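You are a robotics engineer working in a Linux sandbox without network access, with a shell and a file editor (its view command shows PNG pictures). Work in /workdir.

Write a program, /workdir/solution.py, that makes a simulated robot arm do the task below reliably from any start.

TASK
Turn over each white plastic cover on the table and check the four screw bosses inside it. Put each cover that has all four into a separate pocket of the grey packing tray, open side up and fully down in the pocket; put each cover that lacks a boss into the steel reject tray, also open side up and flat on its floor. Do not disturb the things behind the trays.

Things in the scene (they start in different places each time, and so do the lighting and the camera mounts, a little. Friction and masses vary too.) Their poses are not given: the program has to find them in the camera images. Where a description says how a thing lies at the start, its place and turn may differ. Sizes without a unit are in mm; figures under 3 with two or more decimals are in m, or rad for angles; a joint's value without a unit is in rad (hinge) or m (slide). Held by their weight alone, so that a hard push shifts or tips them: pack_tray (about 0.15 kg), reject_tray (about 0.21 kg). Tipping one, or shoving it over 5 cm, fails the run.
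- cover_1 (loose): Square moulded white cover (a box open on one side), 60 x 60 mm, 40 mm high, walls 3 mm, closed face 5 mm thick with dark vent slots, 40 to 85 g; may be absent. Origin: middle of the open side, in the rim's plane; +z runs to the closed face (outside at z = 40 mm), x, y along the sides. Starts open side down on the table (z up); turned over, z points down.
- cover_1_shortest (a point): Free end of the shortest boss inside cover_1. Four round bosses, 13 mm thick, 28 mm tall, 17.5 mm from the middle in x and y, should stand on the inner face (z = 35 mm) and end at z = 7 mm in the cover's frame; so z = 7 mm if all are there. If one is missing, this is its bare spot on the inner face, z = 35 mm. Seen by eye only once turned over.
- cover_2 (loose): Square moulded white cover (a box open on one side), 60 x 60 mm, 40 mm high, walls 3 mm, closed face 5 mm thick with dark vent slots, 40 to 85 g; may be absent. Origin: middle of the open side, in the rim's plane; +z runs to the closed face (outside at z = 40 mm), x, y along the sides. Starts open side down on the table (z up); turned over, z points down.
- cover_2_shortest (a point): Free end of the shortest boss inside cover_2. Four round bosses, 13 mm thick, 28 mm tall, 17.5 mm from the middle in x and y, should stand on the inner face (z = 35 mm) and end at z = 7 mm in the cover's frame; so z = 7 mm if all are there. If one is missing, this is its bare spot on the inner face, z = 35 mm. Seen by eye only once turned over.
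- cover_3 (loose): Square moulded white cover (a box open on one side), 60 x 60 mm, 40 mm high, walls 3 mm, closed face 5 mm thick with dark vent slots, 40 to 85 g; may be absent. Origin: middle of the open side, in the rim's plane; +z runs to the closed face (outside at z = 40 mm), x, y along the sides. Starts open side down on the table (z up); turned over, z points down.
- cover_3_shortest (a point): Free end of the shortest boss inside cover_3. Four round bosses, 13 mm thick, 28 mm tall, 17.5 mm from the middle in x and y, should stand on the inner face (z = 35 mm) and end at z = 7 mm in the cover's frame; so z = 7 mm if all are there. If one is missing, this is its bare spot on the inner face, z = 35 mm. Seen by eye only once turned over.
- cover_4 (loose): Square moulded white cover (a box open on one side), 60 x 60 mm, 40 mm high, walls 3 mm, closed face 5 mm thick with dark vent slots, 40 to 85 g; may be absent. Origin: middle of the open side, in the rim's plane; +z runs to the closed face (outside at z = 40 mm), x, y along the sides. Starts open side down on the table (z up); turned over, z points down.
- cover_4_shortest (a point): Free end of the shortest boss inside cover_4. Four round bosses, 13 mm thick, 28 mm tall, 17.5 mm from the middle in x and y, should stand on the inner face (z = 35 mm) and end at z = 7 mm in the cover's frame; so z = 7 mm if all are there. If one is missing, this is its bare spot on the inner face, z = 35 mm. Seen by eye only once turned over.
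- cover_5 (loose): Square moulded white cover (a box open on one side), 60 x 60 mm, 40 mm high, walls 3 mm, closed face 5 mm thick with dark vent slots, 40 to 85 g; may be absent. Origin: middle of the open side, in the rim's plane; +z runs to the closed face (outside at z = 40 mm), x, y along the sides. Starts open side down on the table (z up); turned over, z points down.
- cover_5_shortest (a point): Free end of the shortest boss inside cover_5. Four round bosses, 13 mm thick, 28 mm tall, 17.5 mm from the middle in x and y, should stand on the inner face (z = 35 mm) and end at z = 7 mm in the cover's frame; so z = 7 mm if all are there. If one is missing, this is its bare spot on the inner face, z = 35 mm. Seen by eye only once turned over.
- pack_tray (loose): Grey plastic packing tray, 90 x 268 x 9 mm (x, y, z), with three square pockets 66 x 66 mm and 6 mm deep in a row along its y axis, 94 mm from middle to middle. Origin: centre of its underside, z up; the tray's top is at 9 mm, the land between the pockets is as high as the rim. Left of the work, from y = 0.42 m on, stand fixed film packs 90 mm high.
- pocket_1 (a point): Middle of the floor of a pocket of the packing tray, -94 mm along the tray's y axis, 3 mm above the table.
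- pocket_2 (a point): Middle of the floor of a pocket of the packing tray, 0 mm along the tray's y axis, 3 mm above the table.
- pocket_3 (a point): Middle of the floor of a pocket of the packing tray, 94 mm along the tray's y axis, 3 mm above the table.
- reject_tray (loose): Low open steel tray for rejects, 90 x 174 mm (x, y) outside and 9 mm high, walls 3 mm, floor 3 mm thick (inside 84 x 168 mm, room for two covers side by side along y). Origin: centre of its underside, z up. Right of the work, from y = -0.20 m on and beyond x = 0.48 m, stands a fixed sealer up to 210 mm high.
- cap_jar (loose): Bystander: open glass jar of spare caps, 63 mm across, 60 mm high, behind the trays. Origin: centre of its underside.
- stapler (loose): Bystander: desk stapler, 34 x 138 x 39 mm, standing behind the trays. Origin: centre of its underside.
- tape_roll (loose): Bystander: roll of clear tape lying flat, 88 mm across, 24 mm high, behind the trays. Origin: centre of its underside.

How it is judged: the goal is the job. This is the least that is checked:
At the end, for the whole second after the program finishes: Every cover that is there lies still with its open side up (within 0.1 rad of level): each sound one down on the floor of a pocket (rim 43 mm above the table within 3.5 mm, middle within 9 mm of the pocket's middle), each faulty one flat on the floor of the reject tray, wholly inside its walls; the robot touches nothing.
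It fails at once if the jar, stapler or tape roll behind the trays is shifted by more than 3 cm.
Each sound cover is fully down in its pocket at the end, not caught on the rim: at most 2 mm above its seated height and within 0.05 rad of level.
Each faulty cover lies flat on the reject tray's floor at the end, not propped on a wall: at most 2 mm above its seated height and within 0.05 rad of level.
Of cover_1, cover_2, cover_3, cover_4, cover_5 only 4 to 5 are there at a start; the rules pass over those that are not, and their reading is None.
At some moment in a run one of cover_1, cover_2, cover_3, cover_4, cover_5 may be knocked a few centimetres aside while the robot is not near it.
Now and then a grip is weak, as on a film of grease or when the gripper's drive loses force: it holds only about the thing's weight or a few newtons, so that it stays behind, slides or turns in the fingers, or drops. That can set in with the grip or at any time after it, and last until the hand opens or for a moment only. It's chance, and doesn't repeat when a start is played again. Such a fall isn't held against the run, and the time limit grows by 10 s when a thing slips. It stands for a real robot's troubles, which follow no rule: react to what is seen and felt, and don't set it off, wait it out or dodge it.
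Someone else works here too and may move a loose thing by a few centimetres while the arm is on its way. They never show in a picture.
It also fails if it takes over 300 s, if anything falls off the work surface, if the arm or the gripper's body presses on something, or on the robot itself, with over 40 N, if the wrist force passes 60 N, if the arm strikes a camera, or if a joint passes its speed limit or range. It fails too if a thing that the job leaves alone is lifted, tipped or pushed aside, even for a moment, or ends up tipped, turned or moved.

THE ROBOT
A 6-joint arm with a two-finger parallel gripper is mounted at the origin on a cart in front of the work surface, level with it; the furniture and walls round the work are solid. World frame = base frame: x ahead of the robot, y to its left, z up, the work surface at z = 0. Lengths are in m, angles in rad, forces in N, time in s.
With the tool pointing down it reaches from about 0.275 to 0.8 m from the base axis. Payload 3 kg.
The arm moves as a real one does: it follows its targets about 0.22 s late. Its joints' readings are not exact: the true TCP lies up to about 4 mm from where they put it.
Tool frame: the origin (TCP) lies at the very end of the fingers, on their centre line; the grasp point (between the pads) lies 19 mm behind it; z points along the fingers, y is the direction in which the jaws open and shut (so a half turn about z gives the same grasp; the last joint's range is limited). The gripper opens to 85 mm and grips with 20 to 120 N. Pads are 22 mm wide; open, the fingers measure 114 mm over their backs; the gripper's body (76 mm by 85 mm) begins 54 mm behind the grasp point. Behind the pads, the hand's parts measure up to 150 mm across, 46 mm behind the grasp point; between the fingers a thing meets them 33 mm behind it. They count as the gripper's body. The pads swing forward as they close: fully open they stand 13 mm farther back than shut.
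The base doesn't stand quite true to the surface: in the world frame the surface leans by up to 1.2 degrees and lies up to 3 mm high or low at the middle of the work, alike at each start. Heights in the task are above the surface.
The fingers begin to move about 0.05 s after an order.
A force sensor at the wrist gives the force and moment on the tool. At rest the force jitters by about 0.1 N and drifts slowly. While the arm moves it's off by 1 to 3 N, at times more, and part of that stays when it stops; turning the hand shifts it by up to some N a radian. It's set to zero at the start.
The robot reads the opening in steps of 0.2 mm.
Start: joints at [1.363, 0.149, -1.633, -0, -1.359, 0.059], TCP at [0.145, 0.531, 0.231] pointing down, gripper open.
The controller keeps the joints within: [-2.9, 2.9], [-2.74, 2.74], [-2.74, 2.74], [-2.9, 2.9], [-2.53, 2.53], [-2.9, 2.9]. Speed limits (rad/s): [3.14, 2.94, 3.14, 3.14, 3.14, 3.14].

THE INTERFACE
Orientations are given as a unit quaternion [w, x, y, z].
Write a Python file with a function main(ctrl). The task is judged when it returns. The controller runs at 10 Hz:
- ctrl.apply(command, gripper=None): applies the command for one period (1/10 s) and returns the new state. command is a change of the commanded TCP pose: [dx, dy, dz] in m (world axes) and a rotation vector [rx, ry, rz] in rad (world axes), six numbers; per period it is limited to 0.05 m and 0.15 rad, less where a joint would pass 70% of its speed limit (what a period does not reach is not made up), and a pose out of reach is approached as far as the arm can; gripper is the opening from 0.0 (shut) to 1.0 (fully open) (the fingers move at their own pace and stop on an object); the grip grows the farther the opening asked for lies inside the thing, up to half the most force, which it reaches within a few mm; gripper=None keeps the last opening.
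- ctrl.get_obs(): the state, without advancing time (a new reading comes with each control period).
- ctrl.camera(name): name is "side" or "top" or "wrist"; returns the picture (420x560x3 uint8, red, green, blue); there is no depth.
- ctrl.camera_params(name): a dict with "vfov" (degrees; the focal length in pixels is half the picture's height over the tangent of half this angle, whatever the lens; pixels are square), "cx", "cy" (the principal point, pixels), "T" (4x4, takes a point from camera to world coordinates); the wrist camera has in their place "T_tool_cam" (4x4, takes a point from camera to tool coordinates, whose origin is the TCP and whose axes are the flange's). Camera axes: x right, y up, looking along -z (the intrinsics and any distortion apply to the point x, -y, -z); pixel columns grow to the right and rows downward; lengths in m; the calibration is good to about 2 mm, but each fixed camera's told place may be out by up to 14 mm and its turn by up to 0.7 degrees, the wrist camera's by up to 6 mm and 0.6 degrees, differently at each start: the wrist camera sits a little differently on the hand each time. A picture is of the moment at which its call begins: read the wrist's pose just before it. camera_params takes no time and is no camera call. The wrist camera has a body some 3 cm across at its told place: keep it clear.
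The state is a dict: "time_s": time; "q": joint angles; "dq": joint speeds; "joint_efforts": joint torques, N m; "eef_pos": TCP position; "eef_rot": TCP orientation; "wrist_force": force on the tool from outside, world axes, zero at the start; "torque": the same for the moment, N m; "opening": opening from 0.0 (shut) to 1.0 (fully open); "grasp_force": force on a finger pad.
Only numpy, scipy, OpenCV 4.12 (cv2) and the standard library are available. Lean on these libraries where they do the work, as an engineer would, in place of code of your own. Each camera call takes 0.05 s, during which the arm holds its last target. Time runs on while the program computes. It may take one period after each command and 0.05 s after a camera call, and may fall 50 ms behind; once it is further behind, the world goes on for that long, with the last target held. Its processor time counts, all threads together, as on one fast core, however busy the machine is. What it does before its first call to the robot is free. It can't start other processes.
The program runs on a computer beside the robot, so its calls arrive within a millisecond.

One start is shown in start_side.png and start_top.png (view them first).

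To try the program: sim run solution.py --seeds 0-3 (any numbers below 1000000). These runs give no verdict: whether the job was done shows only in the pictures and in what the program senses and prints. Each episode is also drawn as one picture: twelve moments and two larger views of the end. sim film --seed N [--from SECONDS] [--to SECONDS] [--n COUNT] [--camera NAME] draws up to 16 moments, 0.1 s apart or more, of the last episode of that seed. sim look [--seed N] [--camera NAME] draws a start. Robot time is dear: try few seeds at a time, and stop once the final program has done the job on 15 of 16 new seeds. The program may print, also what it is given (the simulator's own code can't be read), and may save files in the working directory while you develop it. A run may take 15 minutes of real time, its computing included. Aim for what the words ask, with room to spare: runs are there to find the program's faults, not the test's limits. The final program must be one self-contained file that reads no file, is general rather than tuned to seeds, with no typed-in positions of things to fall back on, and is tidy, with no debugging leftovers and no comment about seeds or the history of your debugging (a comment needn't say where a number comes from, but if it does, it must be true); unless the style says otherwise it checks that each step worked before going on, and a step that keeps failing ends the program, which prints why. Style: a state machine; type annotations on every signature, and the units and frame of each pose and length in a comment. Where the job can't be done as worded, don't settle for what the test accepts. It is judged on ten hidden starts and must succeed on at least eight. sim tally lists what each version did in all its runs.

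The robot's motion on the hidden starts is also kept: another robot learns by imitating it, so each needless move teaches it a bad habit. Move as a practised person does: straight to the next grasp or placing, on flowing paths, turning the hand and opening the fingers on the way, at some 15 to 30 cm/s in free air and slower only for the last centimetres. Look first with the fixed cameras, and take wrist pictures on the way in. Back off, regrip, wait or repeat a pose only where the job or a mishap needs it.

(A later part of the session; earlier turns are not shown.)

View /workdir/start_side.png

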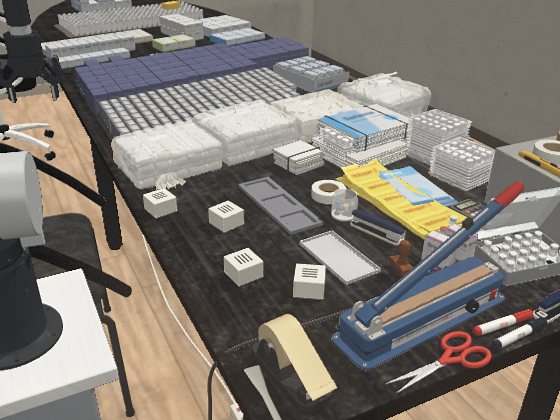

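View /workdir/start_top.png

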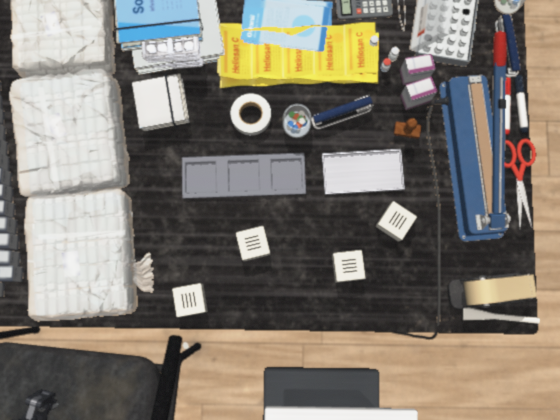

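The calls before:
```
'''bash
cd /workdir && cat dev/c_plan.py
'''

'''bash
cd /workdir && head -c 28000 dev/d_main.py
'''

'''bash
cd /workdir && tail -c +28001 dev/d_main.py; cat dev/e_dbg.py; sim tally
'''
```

```text

# ---------------------------------------------------------------- planning

CELL = 0.003                       # m, side of a height-map cell
MAP_LOW = np.array([-0.1, -0.7])   # m, table frame
MAP_SHAPE = (400, 534)
MARGINS = (0.012, 0.006, 0.003)    # m, sideways clearances tried in turn
TIGHT_COSTS = np.array([0.0, 0.5, 4.0])  # s, what making do with each of them is held to cost
HAND_POINTS = hand_points(OPEN_WIDTH)
# The same with the wrist camera's lines of sight into a cover that stands on its side (m, tool frame).
HAND_AND_SIGHT = np.r_[HAND_POINTS, [(0.035 + 0.007 * k, y, -0.04 - 0.018 * k) for k in range(4) for y in (-0.02, 0.02)]]
CRUISE_HEIGHTS = (0.08, 0.10, 0.12, 0.15, 0.19, 0.25)  # m, of the grasp point, tried in turn
SPEED, TURN_RATE, JOINT_RATE = 0.30, 1.4, 1.6  # m/s, rad/s, rad/s
LANDING_SPEED = 0.04               # m/s
PERIOD = 0.1                       # s
MAX_LEAN = np.radians(62)
USUAL_AZIMUTH = -np.pi / 2         # rad; from here the hand leans away from the sealer to place a cover
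# Leans (degrees) at which a cover may be gripped, each with the time (s) that it is held to cost.
LEANS = {Lying.CLOSED_UP: {40: 0.0, 32: 0.2, 50: 0.2},
         Lying.ON_SIDE: {50: 0.0, 57: 0.3, 43: 2.5},
         Lying.OPEN_UP: {-35: 0.0, -20: 0.2, 0: 3.0, 20: 4.0}}
RESTAND_LEANS = {0: 6.0, 25: 6.0, -25: 6.0}  # for a cover on its side whose open side can't be reached


class HeightMap:
    """How high the obstacles stand (m) over the table, widened by a margin."""

    def __init__(self, world: World, ignore: Thing | None, margin: float) -> None:
        """The cover to ignore is the one being handled; margin is in m."""
        self.heights = np.zeros(MAP_SHAPE, np.float32)
        self.headroom = min(margin / 2, 0.004)
        self.fill_zone(*BYSTANDERS)
        for tray in world.trays:
            self.fill(transform(tray.pose, BOX_POINTS * (tray.half + 0.045)), 0.0)
        for zone in sorted(KEEP_OUT, key=lambda zone: zone[2]):
            self.fill_zone(*zone)
        boxes = [transform(thing.pose, BOX_POINTS * thing.half)
                 for thing in world.trays + world.covers if thing is not ignore and not thing.held]
        for corners in sorted(boxes, key=lambda corners: corners[:, 2].max()):
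            self.fill(corners, corners[:, 2].max())
        size = 2 * round(margin / CELL) + 1
        self.heights = cv2.dilate(self.heights, cv2.getStructuringElement(cv2.MORPH_ELLIPSE, (size, size)))

    def fill(self, points: Array, height: float) -> None:
        """Set the height (m) under the hull of the points (m, table frame)."""
        cells = np.rint((points[:, :2] - MAP_LOW) / CELL).astype(np.int32)
        cv2.fillConvexPoly(self.heights, cv2.convexHull(np.ascontiguousarray(cells[:, ::-1])), float(height))

    def fill_zone(self, xs: tuple[float, float], ys: tuple[float, float], height: float) -> None:
        """Set the height (m) over a range of x and y (m, table frame)."""
        self.fill(np.array(list(itertools.product(xs, ys))), height)

    def gap(self, points: Array) -> Array:
        """Least height (m) above the obstacles within each set of points (m, table frame)."""
        cells = np.clip(np.rint((points[..., :2] - MAP_LOW) / CELL).astype(int), 0, np.array(MAP_SHAPE) - 1)
        return (points[..., 2] - self.heights[cells[..., 0], cells[..., 1]]).min(axis=-1)

    def admits(self, hands: Hand, points: Array = HAND_POINTS, leeway: float = 0.0) -> Array:
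        """Which Hands are reachable (leeway in rad) and keep the points (m, tool frame) clear of everything."""
        if not len(hands):
            return np.zeros(0, bool)
        good = self.gap(transform(tool_poses(hands), points)) > self.headroom
        if good.any():
            good[good] = reachable(hands[good], leeway)
        return good

    def clears(self, path: Hand, in_tool: Pose | None, spare: float) -> bool:
        """Whether the hand, and a held cover (pose in the tool frame), pass with this much to spare (m).

        Near its ends the path need only be about as clear as a vertical one would be.
        """
        parts = [HAND_POINTS]
        if in_tool is not None:
            parts.append(transform(in_tool, BOX_POINTS * COVER_HALF))
        for points in parts:
            gaps = self.gap(transform(tool_poses(path), points))
            near_ends = np.minimum(*(gaps[end] + 0.3 * (path[:, 2] - path[end, 2]).clip(0) for end in (0, -1)))
            if (gaps < np.minimum(spare, near_ends) - 0.001).any():
                return False
        return True


def travel_time(start: Hand, end: Hand) -> Array:
    """A measure (s) of the moves between Hands, for ranking them."""
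    change = end - start
    return np.hypot(np.linalg.norm(change[..., :3], axis=-1) / SPEED,
                    np.linalg.norm(change[..., 3:], axis=-1) / TURN_RATE)


def grasp_hand(cover: Pose, azimuth: float, lean: float) -> Hand:
    """The Hand that grips a cover (table frame) by two side walls, nearest this azimuth and lean (rad)."""
    normals = np.r_[cover[:3, :2].T, -cover[:3, :2].T]
    normals = normals[np.abs(normals[:, 2]) < 0.75]
    jaws = normals[np.argmax(normals @ [np.sin(azimuth), -np.cos(azimuth), 0])]
    azimuth += wrap(np.arctan2(jaws[0], -jaws[1]) - azimuth)
    sideways = GRIP_OFFSET * np.clip(lean / np.radians(30), -1, 1)
    point = cover[:3, 3] + [sideways * np.cos(azimuth), sideways * np.sin(azimuth), GRIP_OFFSET]
    if lying_of(cover) is Lying.ON_SIDE:
        point[2] += GRIP_OFFSET - abs(sideways)
    return np.r_[point, azimuth, lean, np.arcsin(-jaws[2])]


def grasp_options(cover: Pose) -> list[tuple[Hand, float]]:
    """The ways to grip a cover (table frame), each with what it costs later on (s)."""
    lying = lying_of(cover)
    if lying is Lying.ON_SIDE:
        closed_side = heading(cover, 2)
        sides = [(closed_side + np.pi, LEANS[lying] | RESTAND_LEANS), (closed_side, RESTAND_LEANS)]
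    else:
        sides = [(heading(cover) + k * np.pi / 2, LEANS[lying]) for k in range(4)]
    bearing = np.arctan2(cover[1, 3], cover[0, 3])
    return [(grasp_hand(cover, bearing + wrap(azimuth - bearing), np.radians(lean)), cost)
            for azimuth, leans in sides for lean, cost in leans.items()]


def placing_hands(target: Pose, in_tool: Pose) -> Hand:
    """The Hands, if any, that bring a held cover (pose in the tool frame) to a target (table frame).

    A cover is the same after a quarter turn about its z axis, so there may be several.
    """
    quarters = np.array([make_pose(rotvec=(0, 0, k * np.pi / 2)) for k in range(4)])
    hands = hands_of(target @ quarters @ np.linalg.inv(in_tool))
    return hands[(np.abs(hands[:, 5]) < 0.3) & (np.abs(hands[:, 4]) < MAX_LEAN)]


def seat_pose(tray: Thing, y: float) -> Pose:
    """Pose (table frame) of a cover seated this far (m) along a tray's y axis."""
    x, y, _ = transform(tray.pose, np.array([[0, y, 0]]))[0]
    return resting_pose(Lying.OPEN_UP, x, y, heading(tray.pose), TRAY_FLOOR)


def choose_grasp(world: World, covers: list[Thing], now: Hand) -> tuple[Thing, Hand] | None:
    """The cover to take next and the Hand for it; one that is half done comes first."""
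    options = []
    for cover in covers:
        hands, costs = map(np.array, zip(*grasp_options(cover.pose)))
        costs += travel_time(now, hands) + 0.6 * np.abs(hands[:, 3] - USUAL_AZIMUTH) / TURN_RATE
        costs += 20.0 * (lying_of(cover.pose) is Lying.CLOSED_UP)
        for margin, penalty in zip(MARGINS, TIGHT_COSTS):
            good = HeightMap(world, cover, margin).admits(hands)
            options += [(cost + penalty, cover, hand) for cost, hand in zip(costs[good], hands[good])]
            if good[costs.argmin()]:
                break
    return min(options, key=lambda option: option[0])[1:] if options else None


def choose_seat(world: World, cover: Thing, now: Hand) -> tuple[float, Hand] | None:
    """A free seat (m along its tray) for the held cover and the Hand that puts it there."""
    tray, options = world.tray_for(cover), []
    for tightness, margin in enumerate(MARGINS[1:]):
        heights = HeightMap(world, cover, margin)
        for rank, y in enumerate(POCKET_Y if cover.sound else REJECT_Y):
            seat = seat_pose(tray, y)
            hands = placing_hands(seat, cover.pose)
            if len(hands) and heights.gap(transform(seat, BOX_POINTS * COVER_HALF)) > -TRAY_RIM - 0.003:
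                penalty = tightness + 2.0 * (not cover.sound and rank >= 2)
                options += [(travel_time(now, hand) + penalty, y, hand) for hand in hands[heights.admits(hands)]]
    return min(options, key=lambda option: option[0])[1:] if options else None


def choose_stand(world: World, cover: Thing, now: Hand) -> tuple[Pose, Hand] | None:
    """A free place (table frame) to put the held cover down and grip it again, and the Hand for it."""
    (x_low, x_high), (y_low, y_high) = STAND_AREA
    grid = np.mgrid[x_low:x_high:0.02, y_low:y_high:0.02].reshape(2, -1).T
    shifts = np.pad(grid, ((0, 0), (0, 4)))
    onward = np.r_[np.mean([tray.pose[:3, 3] for tray in world.trays], axis=0), USUAL_AZIMUTH, 0, 0]
    maps = [HeightMap(world, cover, margin) for margin in MARGINS]
    for lying in (Lying.ON_SIDE, Lying.OPEN_UP, Lying.CLOSED_UP):
        targets, downs, regrips, costs = [], [], [], []
        for yaw in np.radians(np.arange(-150, 151, 15)):
            target = resting_pose(lying, 0, 0, yaw)
            free = maps[1].gap(transform(target, BOX_POINTS * COVER_HALF) + shifts[:, None, :3]) > -0.001
            for down, (lean, cost) in itertools.product(placing_hands(target, cover.pose), LEANS[lying].items()):
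                targets += [target] * free.sum()
                downs.append(down + shifts[free])
                regrips.append(grasp_hand(target, yaw, np.radians(lean)) + shifts[free])
                costs.append(travel_time(now, downs[-1]) + 0.7 * travel_time(regrips[-1], onward) + cost)
        if not targets:
            continue
        downs, regrips, costs = np.concatenate(downs), np.concatenate(regrips), np.concatenate(costs)
        order = np.argsort((costs + TIGHT_COSTS[:, None]).ravel())
        for batch in np.array_split(order, len(order) // 400 + 1):
            tightness, index = np.divmod(batch, len(costs))
            good = np.zeros(len(batch), bool)
            for k, heights in enumerate(maps):
                good[tightness == k] = heights.admits(regrips[index[tightness == k]], HAND_POINTS if k else HAND_AND_SIGHT)
                good[good & (tightness == k)] = heights.admits(downs[index[good & (tightness == k)]])
            if good.any():
                best = index[good.argmax()]
                target = targets[best].copy()
                target[:2, 3] = (tool_poses(downs[best]) @ cover.pose)[:2, 3]
                return target, downs[best]
    return None


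def curve(corners: list[Hand]) -> Hand:
    """Hands along a smooth path from the first corner to the last that rounds off the others."""
    degree = min(3, len(corners) - 1)
    knots = np.r_[np.zeros(degree), np.linspace(0, 1, len(corners) - degree + 1), np.ones(degree)]
    return BSpline(knots, np.array(corners), degree)(np.linspace(0, 1, 60))


def arch(start: Hand, end: Hand, height: float, upright: float) -> Hand:
    """A path that leaves upward, crosses at about this height (m), turning on the way, and comes down.

    upright, from 0 to 1, is how much of its lean the hand gives up while it crosses.
    """
    over_start, over_end = start + 0.08 * (end - start), end + 0.04 * (start - end)
    for corner, below in ((over_start, start), (over_end, end)):
        corner[2], corner[4] = max(height, below[2]), corner[4] * (1 - upright)
    rise, fall = over_start[2] - start[2], over_end[2] - end[2]
    return curve([start, start + UP * rise * 0.7, over_start, over_end,
                  end + UP * fall * 0.8, end + UP * fall * 0.4, end])


def route(world: World, cover: Thing | None, start: Hand, end: Hand, lowest: float) -> Hand:
    """The lowest arch between two Hands that is clear, in reach and crosses at least this high (m)."""
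    heights = HeightMap(world, cover, MARGINS[2])
    in_tool = cover.pose if cover is not None and cover.held else None
    for upright, height in itertools.product((0.0, 0.5, 1.0), CRUISE_HEIGHTS):
        path = arch(start, end, max(height, lowest), upright)
        if heights.clears(path, in_tool, 0.012) and reachable(path, 0.12).all():
            return path
    return arch(start, end, CRUISE_HEIGHTS[-2], 1.0)


def timed(path: Hand, landing: float) -> Hand:
    """The path as one Hand per period, within the speed limits, slowing to the landing speed (m/s)."""
    lengths = np.linalg.norm(np.diff(path[:, :3], axis=0), axis=1)
    to_go = np.cumsum(lengths[::-1])[::-1] - lengths / 2
    durations = np.max([lengths / np.minimum(SPEED, landing + 5.0 * to_go),
                        np.linalg.norm(np.diff(path[:, 3:], axis=0), axis=1) / TURN_RATE,
                        np.abs(wrap(np.diff(joint_angles(tool_poses(path)), axis=0))).max(axis=1) / JOINT_RATE], axis=0)
    clock = np.r_[0, np.cumsum(durations + 1e-6)]
    even = np.linspace(0, clock[-1], int(clock[-1] / PERIOD) + 2)
    steps = np.stack([np.interp(even, clock, column) for column in path.T], axis=1)
    padded = np.pad(steps, ((1, 2), (0, 0)), mode="edge")
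    return (padded[:-2] + padded[1:-1] + padded[2:]) / 3
```

```text

# ---------------------------------------------------------------- motion

BUMP_FORCE, BLOCKED_FORCE, TOUCH_FORCE = 12.0, 5.0, 2.5  # N
LEASH = 0.0033         # m, how far the command may run below a height at which a held cover may touch
GUARD_HEIGHT = 0.006   # m above its goal at which a held cover may touch: a tray's rim, or a slight slip
BLIND_HEIGHT = 0.055   # m, the same for a cover that may hang anyhow in the fingers
SEATED_HEIGHT = 0.003  # m above its goal within which a touch means that the cover is down
COMMIT_HEIGHT = 0.04   # m above its goal below which the hand goes only towards a thing seen on the way


class Outcome(Enum):
    ARRIVED = auto()
    CHANGED = auto()  # something moved, so the plan no longer holds
    UNSEEN = auto()   # the wrist camera did not find what the hand was going to
    BLOCKED = auto()
    DROPPED = auto()


class Robot:
    """The arm, gripper and cameras, addressed in the table frame."""

    def __init__(self, ctrl: Any) -> None:
        self.ctrl = ctrl
        self.cameras = {name: ctrl.camera_params(name) for name in ("top", "wrist")}
        self.world = World(np.array(self.cameras["top"]["T"]), np.array(self.cameras["wrist"]["T_tool_cam"]))
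        self.state = ctrl.get_obs()
        self.command: Pose = link_poses(self.state["q"])[6]  # base frame, as the controller holds it
        self.hand: Hand = hands_of(self.command)             # last commanded

    @property
    def time(self) -> float:
        """Time (s) of the last reading."""
        return self.state["time_s"]

    @property
    def width(self) -> float:
        """Gripper opening (m)."""
        return self.state["opening"] * STROKE

    @property
    def tool(self) -> Pose:
        """Where the tool is (table frame)."""
        return self.world.links(self.state["q"])[6]

    def step(self, hand: Hand, width: float | None = None) -> None:
        """Command a Hand, and an opening (m), for one period."""
        wanted = link_poses(self.state["q"])[6] @ np.linalg.inv(self.tool) @ tool_poses(hand)
        change = twist_between(self.command, wanted)
        change /= max(1.0, np.linalg.norm(change[:3]) / 0.049, np.linalg.norm(change[3:]) / 0.149)
        self.state = self.ctrl.apply(change, None if width is None else width / STROKE)
        self.command, self.hand = nudge(self.command, change), hand

    def picture(self, name: str) -> View:
        """Take a picture."""
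        state, lens = self.ctrl.get_obs(), self.cameras[name]
        grey = cv2.cvtColor(self.ctrl.camera(name), cv2.COLOR_RGB2GRAY).astype(np.float32)
        focal = len(grey) / 2 / np.tan(np.radians(lens["vfov"]) / 2)
        return View(name, grey, focal, np.array([lens["cx"], lens["cy"]]), np.array(state["q"]),
                    state["opening"] * STROKE, state["time_s"])

    def close_on(self, cover: Thing) -> bool:
        """Close the fingers; True if they stop at a cover's width, and the cover then counts as held."""
        for _ in range(10):
            before = self.width
            self.step(self.hand, SHUT_WIDTH)
            if self.width < HELD_WIDTH[1] and (self.state["grasp_force"] > 20 or before - self.width < 0.0005):
                break
        if not HELD_WIDTH[0] < self.width < HELD_WIDTH[1]:
            return False
        self.world.reset(cover, centred_in_jaws(np.linalg.inv(self.tool) @ cover.pose), GRIPPED * (1 + 2 * cover.askew))
        cover.held = True
        return True

    def let_go(self, cover: Thing, floor: float, sigma: Array) -> bool:
        """Open the fingers, the cover settling on a floor this high (m) within sigma; True if they opened."""
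        pose = self.tool @ cover.pose if cover.held else cover.pose
        self.world.reset(cover, levelled(pose, floor), sigma)
        cover.held, cover.askew, cover.missed = False, False, 0
        for _ in range(10):
            self.step(self.hand, OPEN_WIDTH)
            if self.width > OPEN_WIDTH - 0.006:
                return True
        return False


class Move:
    """One flowing move along a path, with wrist pictures on the way that bend it towards a moving goal.

    The cover is the one held or reached for; a held one is lowered until it is down. The last descent
    starts only once the watched thing has been seen.
    """

    def __init__(self, robot: Robot, path: Hand, cover: Thing | None = None,
                 goal: Callable[[], Hand | None] | None = None, watch: Thing | None = None) -> None:
        self.robot, self.cover, self.goal, self.watch = robot, cover, goal, watch
        self.carrying = cover is not None and cover.held
        self.steps: Hand = timed(path, SPEED / 2 if cover is None else LANDING_SPEED)  # still to command
        self.end: Hand = path[-1]
        self.started = robot.time                     # s
        self.slipped_at = robot.time                  # s, when the held cover may last have shifted
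        self.idle_force = robot.state["wrist_force"]  # N, base frame: the reading with nothing touched
        self.waited = 0                               # periods without progress along the path

    @property
    def high_steps(self) -> int:
        """How many steps are left before the last descent."""
        return int(np.sum(np.maximum.accumulate(self.steps[::-1, 2]) > self.end[2] + COMMIT_HEIGHT))

    @property
    def error(self) -> Hand:
        """Where the hand is, less the goal (m, rad)."""
        return hands_of(self.robot.tool) - self.end

    def run(self) -> Outcome:
        """Make the move. Each picture is worked on in the period after the one in which it was taken."""
        view, since_picture = None, 1
        for tick in itertools.count():
            before = self.robot.state
            self.robot.step(self.next_hand(), OPEN_WIDTH if self.cover and not self.carrying else None)
            slipping = self.carrying and tick > 0 and self.feel_slip(before)
            outcome = self.feel(tick) or (self.steer(view) if view else None)
            if outcome:
                return outcome
            landing = self.carrying and not self.high_steps and self.error[2] < 0.018
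            since_picture += 1
            due = since_picture >= (2 if self.high_steps <= 5 or slipping else 3)
            view = self.robot.picture("wrist") if due and not (landing and self.sure_of_grip()) else None
            since_picture *= view is None

    def sure_of_grip(self) -> bool:
        """Whether the held cover has been seen since it may last have shifted."""
        return self.cover.seen_at > self.slipped_at and not self.cover.missed

    @property
    def guard(self) -> float:
        """Height (m) above the goal below which something may be touched."""
        return BLIND_HEIGHT if self.carrying and not self.sure_of_grip() else GUARD_HEIGHT

    def next_hand(self) -> Hand:
        """The Hand to command now: the next on the path, unless the last descent has to wait or go gently."""
        hand, high, watch = self.steps[0], self.high_steps, self.watch
        unseen = watch is not None and (watch.missed > 0 or watch.seen_at < self.started - (3.0 if self.carrying else 0.5))
        if len(self.steps) == 1 or (high == 1 and unseen):
            self.waited += 1
        else:
            self.steps, self.waited = self.steps[1:], 0
        if self.carrying:
            hand = hand.copy()
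            hand[2] = max(hand[2] - (0 if high else 0.002), self.end[2] + min(self.error[2], self.guard) - LEASH)
        return hand

    def feel_slip(self, before: dict[str, Any]) -> bool:
        """Whether the grip has changed since the reading before; if so the cover is looked for afresh."""
        now = self.robot.state
        if abs(now["grasp_force"] - before["grasp_force"]) < 3.5 and abs(now["opening"] - before["opening"]) < 0.004:
            return False
        self.robot.world.loosen(self.cover, 0.25 * SLIPPED)
        self.slipped_at, self.cover.askew = self.robot.time, True
        return True

    def feel(self, tick: int) -> Outcome | None:
        """How the move ends, if it does now, going by the joints, the fingers and the wrist force."""
        robot, error, descending = self.robot, self.error, not self.high_steps
        if self.carrying and robot.width < HELD_WIDTH[0]:
            robot.step(hands_of(robot.tool) + UP * 0.02, OPEN_WIDTH)
            return Outcome.DROPPED
        push = robot.state["wrist_force"] - self.idle_force
        if tick < 4:  # the grip's own push on the table dies away first
            self.idle_force = robot.state["wrist_force"]
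            return None
        near = error[2] < self.guard + 0.012
        if self.carrying and descending:
            if error[2] < 0.0006 or (push[2] > TOUCH_FORCE and error[2] < SEATED_HEIGHT):
                return Outcome.ARRIVED
            if push[2] > BLOCKED_FORCE and near:
                return self.recoil()
        if np.linalg.norm(push) > BUMP_FORCE:
            return self.recoil()
        if not (near and descending):
            self.idle_force = self.idle_force + 0.3 * push
        if not self.carrying and descending and self.waited:
            slop = 1.0 if self.cover else 4.0
            if np.linalg.norm(error[:3]) < 0.0035 * slop and np.abs(error[3:]).max() < 0.035 * slop:
                return Outcome.ARRIVED
        if self.waited > 6 and not descending:
            return Outcome.UNSEEN
        if self.waited > 20 + self.guard / LEASH * 5:
            robot.command = link_poses(robot.state["q"])[6]
            return self.recoil()
        return None

    def steer(self, view: View) -> Outcome | None:
        """Learn from a picture and bend the rest of the path to the goal; CHANGED if that won't do."""
        world = self.robot.world
        astray = [cover for cover in world.covers
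                  if cover.missed and np.linalg.norm(cover.pose[:2, 3] - self.end[:2]) < 0.15]
        world.observe(view, tuple(thing for thing in (self.cover, self.watch, *astray) if thing))
        end, high = self.goal() if self.goal else self.end, self.high_steps
        if end is None:
            return Outcome.CHANGED
        shift = end - self.end
        if np.linalg.norm(shift[:3]) + 0.05 * np.abs(shift[3:]).max() > 0.008 + 0.02 * high:
            return Outcome.CHANGED
        ramp = np.minimum(np.arange(1, len(self.steps) + 1) / min(max(high, 2), len(self.steps)), 1.0)
        self.steps, self.end = self.steps + ramp[:, None] * shift, end
        return Outcome.CHANGED if self.goal and high and not self.way_is_free() else None

    def way_is_free(self) -> bool:
        """Whether the rest of the path is still clear, going by where things are now."""
        heights, in_tool = HeightMap(self.robot.world, self.cover, 0.0), self.cover.pose if self.carrying else None
        if self.carrying and heights.gap(transform(tool_poses(self.end) @ in_tool, BOX_POINTS * COVER_HALF)) < -0.015:
            return False
        return bool(heights.admits(self.end[None], leeway=0.1)[0]) and heights.clears(self.steps, in_tool, 0.0)

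    def recoil(self) -> Outcome:
        """Take the pressure off after an unexpected contact."""
        hand = hands_of(self.robot.tool) + UP * 0.004
        for _ in range(2):
            self.robot.step(hand)
        return Outcome.BLOCKED


# ---------------------------------------------------------------- the job

MAX_REACHES = 12  # per cover
MAX_SETBACKS = 6  # in a row, without a cover being gripped or put down
TIME_LIMIT = 285.0  # s
ASIDE = np.array([0.25, 0.46, 0.22, 0.0, 0.0, 0.0])  # the Hand that leaves the top camera a clear view


class State(Enum):
    SURVEY = auto()   # find the trays and covers with the top camera
    REACH = auto()    # choose a cover and go to it
    GRIP = auto()
    INSPECT = auto()  # decide where the held cover goes
    STAND = auto()    # put it down on the table, a quarter turn further
    PLACE = auto()    # put it into its tray
    SEARCH = auto()   # rise and look for what was lost from sight
    VERIFY = auto()   # rise and check both trays
    DONE = auto()


class JobFailed(Exception):
    """A step keeps failing."""


class Job:
    """The state machine: each state's method does one step, checks it and returns the next state."""

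    def __init__(self, ctrl: Any) -> None:
        self.robot = Robot(ctrl)
        self.world = self.robot.world
        self.cover: Thing | None = None  # the one being handled
        self.setbacks = 0

    def run(self) -> None:
        """Go through the states until the job is done."""
        handlers = {State.SURVEY: self.survey, State.REACH: self.reach, State.GRIP: self.grip,
                    State.INSPECT: self.inspect, State.STAND: self.stand, State.PLACE: self.place,
                    State.SEARCH: self.search, State.VERIFY: self.verify}
        state = State.SURVEY
        while state is not State.DONE:
            if self.robot.time > TIME_LIMIT:
                raise JobFailed("out of time")
            state = handlers[state]()

    def setback(self, reason: str, state: State) -> State:
        """Report a step that did not work and go on with this state, unless that keeps happening."""
        print(f"{self.robot.time:.1f} s: {reason}")
        self.setbacks += 1
        if self.setbacks > MAX_SETBACKS:
            raise JobFailed(f"{self.setbacks} setbacks in a row, the last: {reason}")
        return state

    def survey(self) -> State:
        view = self.robot.picture("top")
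        self.world.discover(view)
        self.world.observe(view)
        if not self.world.trays or not self.world.covers or (len(self.world.covers) < 4 and self.setbacks < 2):
            return self.setback("the top camera does not show both trays and four covers", State.SURVEY)
        return State.REACH

    def reach(self) -> State:
        robot, left = self.robot, self.world.unfinished()
        if not left:
            return State.VERIFY
        choice = choose_grasp(self.world, left, robot.hand)
        if choice is None:
            self.cover = left[0]
            return self.setback("there is no room to grip any cover", State.SEARCH)
        cover, hand = choice
        self.cover, lying = cover, lying_of(cover.pose)
        cover.reaches += 1
        if cover.reaches > MAX_REACHES:
            raise JobFailed(f"a cover is still not in its tray after {MAX_REACHES} tries")

        def goal() -> Hand | None:
            same_job = lying_of(cover.pose) is lying and cover in self.world.unfinished()
            facing = lying is not Lying.ON_SIDE or cover.pose[:3, 2] @ closed_side > 0.5
            return grasp_hand(cover.pose, hand[3], hand[4]) if same_job and facing else None

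        closed_side, step = cover.pose[:3, 2].copy(), hand - robot.hand
        if np.linalg.norm(step[:3]) < 0.03 and abs(step[3]) < 0.15:
            path = curve([robot.hand, robot.hand + step / 2 + UP * 0.016, hand])
        else:
            path = route(self.world, cover, robot.hand, hand, 0.12)
        outcome = Move(robot, path, cover, goal, watch=cover).run()
        if outcome is Outcome.ARRIVED and not cover.missed:
            return State.GRIP
        if outcome is Outcome.CHANGED:
            return self.setback("something moved while the hand was on its way", State.REACH)
        return self.setback("the cover is not where it was, or the way is blocked", State.SEARCH)

    def grip(self) -> State:
        if not self.robot.close_on(self.cover):
            return self.lose(f"the fingers closed to {self.robot.width * 1000:.0f} mm, not on a cover")
        self.setbacks = 0
        return State.INSPECT

    def inspect(self) -> State:
        robot, cover = self.robot, self.cover
        opening_faces_camera = (np.linalg.inv(cover.pose) @ self.world.mounts["wrist"].pose)[2, 3] < -0.09
        if opening_faces_camera and len(cover.boss_counts) == 1:
            self.world.track(robot.picture("wrist"), cover, True)
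        if opening_faces_camera and cover.sound is None:
            raised = np.r_[robot.hand[:2], 0.10, robot.hand[3], robot.hand[4] / 2, 0.0]
            Move(robot, curve([robot.hand, robot.hand + UP * 0.04, raised])).run()
            for _ in range(4):
                if cover.sound is None:
                    self.world.track(robot.picture("wrist"), cover, True)
        return State.STAND if cover.sound is None else State.PLACE

    def stand(self) -> State:
        robot, cover = self.robot, self.cover
        choice = choose_stand(self.world, cover, robot.hand)
        if choice is None:
            raise JobFailed("there is no free place to put the cover down")
        target, hand = choice
        goal = self.follower(lambda: target, hand) if self.setbacks < 2 else None
        outcome = Move(robot, route(self.world, cover, robot.hand, hand, 0.08), cover, goal).run()
        if outcome is Outcome.DROPPED:
            return self.lose("the cover slipped out of the fingers")
        if outcome is Outcome.ARRIVED and not cover.missed:
            return self.release(0.0)
        if outcome is not Outcome.CHANGED and robot.hand[2] < hand[2] + BLIND_HEIGHT:
            return self.lose("the cover did not come down as expected")
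        return self.setback("the cover turned in the fingers, or its place is not free", State.INSPECT)

    def place(self) -> State:
        robot, cover = self.robot, self.cover
        choice = choose_seat(self.world, cover, robot.hand)
        if choice is None or cover.missed or self.setbacks >= 3:
            return self.setback("the cover can't be seated from this grip", State.STAND)
        (y, hand), tray = choice, self.world.tray_for(cover)
        path = route(self.world, cover, robot.hand, hand, 0.12)
        goal = self.follower(lambda: seat_pose(tray, y) if cover.missed < 2 else None, hand)
        outcome = Move(robot, path, cover, goal, watch=tray).run()
        if outcome is Outcome.DROPPED:
            return self.lose("the cover slipped out of the fingers")
        if outcome is Outcome.ARRIVED:
            print(f"{robot.time:.1f} s: placed a {'sound' if cover.sound else 'faulty'} cover")
            return self.release(TRAY_FLOOR)
        if outcome is not Outcome.CHANGED:
            self.look_from(self.over(seat_pose(tray, y)[:2, 3], 0.13), [])
        return self.setback(f"the cover did not go into its seat ({outcome.name.lower()})", State.PLACE)

    def search(self) -> State:
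        for hand in (self.over(self.cover.pose[:2, 3], 0.16), self.over_trays(), ASIDE):
            if self.look_from(hand, [self.cover]):
                return State.REACH
        return self.setback("a cover is nowhere to be seen", State.SEARCH)

    def verify(self) -> State:
        covers = self.world.covers
        if not self.look_from(self.over_trays(), covers):
            self.cover = max(covers, key=lambda cover: cover.missed)
            return self.setback("a placed cover is not where it was left", State.SEARCH)
        self.world.discover(self.robot.picture("top"))
        if self.world.unfinished():
            return self.setback("a cover is out of its seat", State.REACH)
        return State.DONE

    def follower(self, target: Callable[[], Pose | None], hand: Hand) -> Callable[[], Hand | None]:
        """The Hand like this one that brings the held cover to a target (table frame) as both now lie."""
        def goal() -> Hand | None:
            pose = target()
            options = () if pose is None else placing_hands(pose, self.cover.pose)
            return next((option for option in options if abs(option[3] - hand[3]) < 0.7), None)
        return goal

    def release(self, floor: float) -> State:
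        """Let go of a cover that is down on a floor this high (m)."""
        if not self.robot.let_go(self.cover, floor, RELEASED):
            raise JobFailed("the fingers do not open")
        self.setbacks = 0
        if floor and self.world.unfinished():
            self.world.observe(self.robot.picture("top"))
        return State.REACH

    def lose(self, reason: str) -> State:
        """Open the hand after a mishap and take the cover's place to be unknown."""
        self.robot.let_go(self.cover, 0.0, FLAT)
        self.cover.missed = 1
        return self.setback(reason, State.SEARCH)

    def over(self, place: Array, height: float) -> Hand:
        """The Hand at this height (m) from which the wrist camera sees a place (m, table frame) clearly."""
        azimuth = float(np.clip(self.robot.hand[3], -1.7, 1.7))
        behind = place - 0.09 * np.array([np.cos(azimuth), np.sin(azimuth)])
        return np.r_[np.clip(behind, (0.38, -0.08), (0.66, 0.40)), height, azimuth, -0.15, 0.0]

    def over_trays(self) -> Hand:
        """The Hand from which the wrist camera sees both trays."""
        pack, reject = (tray.pose[:2, 3] for tray in self.world.trays)
        x, y = 0.58 * pack + 0.42 * reject
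        return np.array([x - 0.11, y, 0.22, 0.0, -0.3, 0.0])

    def look_from(self, hand: Hand, covers: list[Thing]) -> bool:
        """Go to a Hand, looking on the way, and look again from there; True if the covers are all found."""
        robot, world = self.robot, self.world
        Move(robot, route(world, self.cover if self.cover.held else None, robot.hand, hand, 0.13)).run()
        doubtful = covers
        for name in ("wrist", "wrist", "top"):
            view = robot.picture(name)
            world.observe(view, tuple(doubtful + world.trays))
            doubtful = [cover for cover in doubtful if cover.seen_at < view.time and not world.find_again(view, cover)]
            if not doubtful:
                return True
        for cover in doubtful:
            cover.missed += 1
        return False


def main(ctrl: Any) -> None:
    """Do the job with this controller and say how it ended."""
    job = Job(ctrl)
    try:
        job.run()
    except JobFailed as failure:
        print(f"Stopped at {job.robot.time:.1f} s: {failure}.")
    else:
        sound = sum(bool(cover.sound) for cover in job.world.covers)
        print(f"Done at {job.robot.time:.1f} s: {sound} packed, {len(job.world.covers) - sound} rejected.")
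```

```text

# ---- development recorder
import pickle,copy,time,os
_main=main;REC=[];LOG=[];CUR={}
INJECT=eval(open('/workdir/dev/inject.txt').read() or 'None')
_obs=World.observe
def _observe(self,view,wanted=()):
    pre=pickle.dumps((self.joint_errors,self.covariance,[(p.pose,getattr(p,'held',0),getattr(p,'missed',0)) for p in self.parts],[self.parts.index(w) for w in wanted]))
    CUR['fits']=[];t=time.process_time();_obs(self,view,wanted);t=time.process_time()-t
    REC.append(dict(name=view.name,grey=view.grey.astype('u1'),focal=view.focal,centre=view.centre,joints=view.joints,width=view.width,time=view.time,pre=pre,cpu=t,fits=CUR['fits'],state=CUR.get('state'),cam=view.pose,
      things=[(self.parent(view,x)@x.pose,x.half,x.seen_at==view.time,x.missed,x.held) for x in self.trays+self.covers]))
World.observe=_observe
_reset=World.reset
def _r(self,part,pose,sigma):
    if any(sigma is s for s in(FLAT,PROPPED,SLIPPED)) and CUR['job'].robot.time>0.2:
        print(f"   [{CUR['job'].robot.time:.1f} reset part {self.parts.index(part)-3} held={part.held} d={np.round(twist_between(part.pose,pose)*1000)} {lying_of(pose).name}]")
    _reset(self,part,pose,sigma)
for _n in 'survey reach grip inspect stand place search verify'.split():
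    def _w(f,n):
        def g(self):
            CUR['state']=n;CUR['n']=CUR.get('n',0)+1;CUR['t0']=self.robot.time;CUR[n+'#']=CUR.get(n+'#',0)+1;return f(self)
        return g
    setattr(Job,_n,_w(getattr(Job,_n),_n))
_lg=Robot.let_go
def _letgo(self,cover,floor,sigma):
    if floor:
        p=np.linalg.inv(self.world.tray_for(cover).pose)@self.tool@cover.pose;CUR.setdefault('rel',{})[cover]=((p[:3,3]*1000).round(1),round(np.arccos(min(1,abs(p[2,2]))),3),self.state['wrist_force'][2].round())
        CUR['np']=CUR.get('np',0)+1
        for st,k,d in INJECT or ():
            if st=='prop' and k==CUR['np']:
                h=self.hand.copy();pose=self.tool@cover.pose;tr=self.world.tray_for(cover).pose
                for i in range(5): self.step(h+UP*.010)
                for i in range(6): self.step(h+UP*.009+np.r_[tr[:2,:2]@d,0,0,0,0])
                cover.held=False;cover.pose=pose;print('   [injected prop]',d)
    return _lg(self,cover,floor,sigma)
Robot.let_go=_letgo
class _C:
    def __init__(s,c): s.c=c
    def __getattr__(s,n): return getattr(s.c,n)
    def apply(s,d,g=None):
        for st,k,dt in INJECT or ():
            if CUR.get('state')==st and CUR[st+'#']==k and CUR['job'].robot.time-CUR['t0']>dt and (st,k) not in CUR:
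                CUR[st,k]=1;s.c.apply(d*0,.85);s.c.apply(d*0,.85);g=SHUT_WIDTH/STROKE;print('   [injected drop]')
        o=s.c.apply(d,g);LOG.append((CUR.get('state'),CUR.get('n'),o,np.array(d),CUR['job'].robot.hand));return o
def main(ctrl):
    np.set_printoptions(precision=3,suppress=True,linewidth=170)
    job=CUR['job']=Job(_C(ctrl));World.reset=_r;W=job.world
    try: job.run();print('DONE',job.robot.time)
    except JobFailed as f: print('FAILED',f)
    finally:
        for c in W.covers:
            t=W.tray_for(c);p=np.linalg.inv(t.pose)@c.pose
            print('  ',c.sound,len(c.boss_counts),np.bincount(c.boss_counts,minlength=5)[2:],'in tray mm',(p[:3,3]*1000).round(1),'yaw',round(wrap(4*heading(p))/4,3),'tilt',round(np.arccos(min(1,abs(p[2,2]))),3),'released',*CUR.get('rel',{}).get(c,()))
        cpu=np.array([r['cpu'] for r in REC]);print('   cpu',cpu.mean().round(3),cpu.max().round(3),'gaps',[(l[0],round(l[2]['time_s'],1),round(l[2]['time_s']-k[2]['time_s'],2)) for k,l in zip(LOG,LOG[1:]) if l[2]['time_s']-k[2]['time_s']>.21])
        tag=f"{job.robot.cameras['top']['T'][0][3]*1e4:.0f}_{job.robot.cameras['top']['T'][1][3]*1e4:.0f}";print('   tag',tag);os.makedirs('/workdir/dev/r',exist_ok=True)
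        for r in REC: r['grey']=cv2.imencode('.png',r['grey'],[cv2.IMWRITE_PNG_COMPRESSION,1])[1]
        pickle.dump((REC[:330],LOG),open(f'/workdir/dev/r/{tag}.pkl','wb'))
version 1, probe.py: 1 runs, on seeds 0; peak wrist force 0 N, highest fall 0 mm, largest shift of a thing to be left alone 0 mm
version 2, probe.py: 1 runs, on seeds 1; peak wrist force 1 N, highest fall 0 mm, largest shift of a thing to be left alone 0 mm
version 3, test.py: 1 runs, on seeds 0; peak wrist force 19 N, highest fall 0 mm, largest shift of a thing to be left alone 0 mm
version 4, test.py: 2 runs, on seeds 1-2; peak wrist force 24 N, highest fall 0 mm, largest shift of a thing to be left alone 0 mm
version 5, test.py: 3 runs, on seeds 1-3; peak wrist force 56 N, highest fall 1 mm, largest shift of a thing to be left alone 0 mm
version 6, test.py: 4 runs, on seeds 4-7; peak wrist force 25 N, highest fall 1 mm, largest shift of a thing to be left alone 0 mm
version 7, test.py: 4 runs, on seeds 8-11; peak wrist force 35 N, highest fall 48 mm, largest shift of a thing to be left alone 0 mm
version 8, test.py: 4 runs, on seeds 9,11-13; peak wrist force 50 N, highest fall 47 mm, largest shift of a thing to be left alone 0 mm
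version 9, test.py: 1 runs, on seeds 11; peak wrist force 60 N, highest fall 31 mm, largest shift of a thing to be left alone 0 mm
version 10, test.py: 1 runs, on seeds 11; peak wrist force 21 N, highest fall 46 mm, largest shift of a thing to be left alone 0 mm
The program as it stands hasn't run.
```

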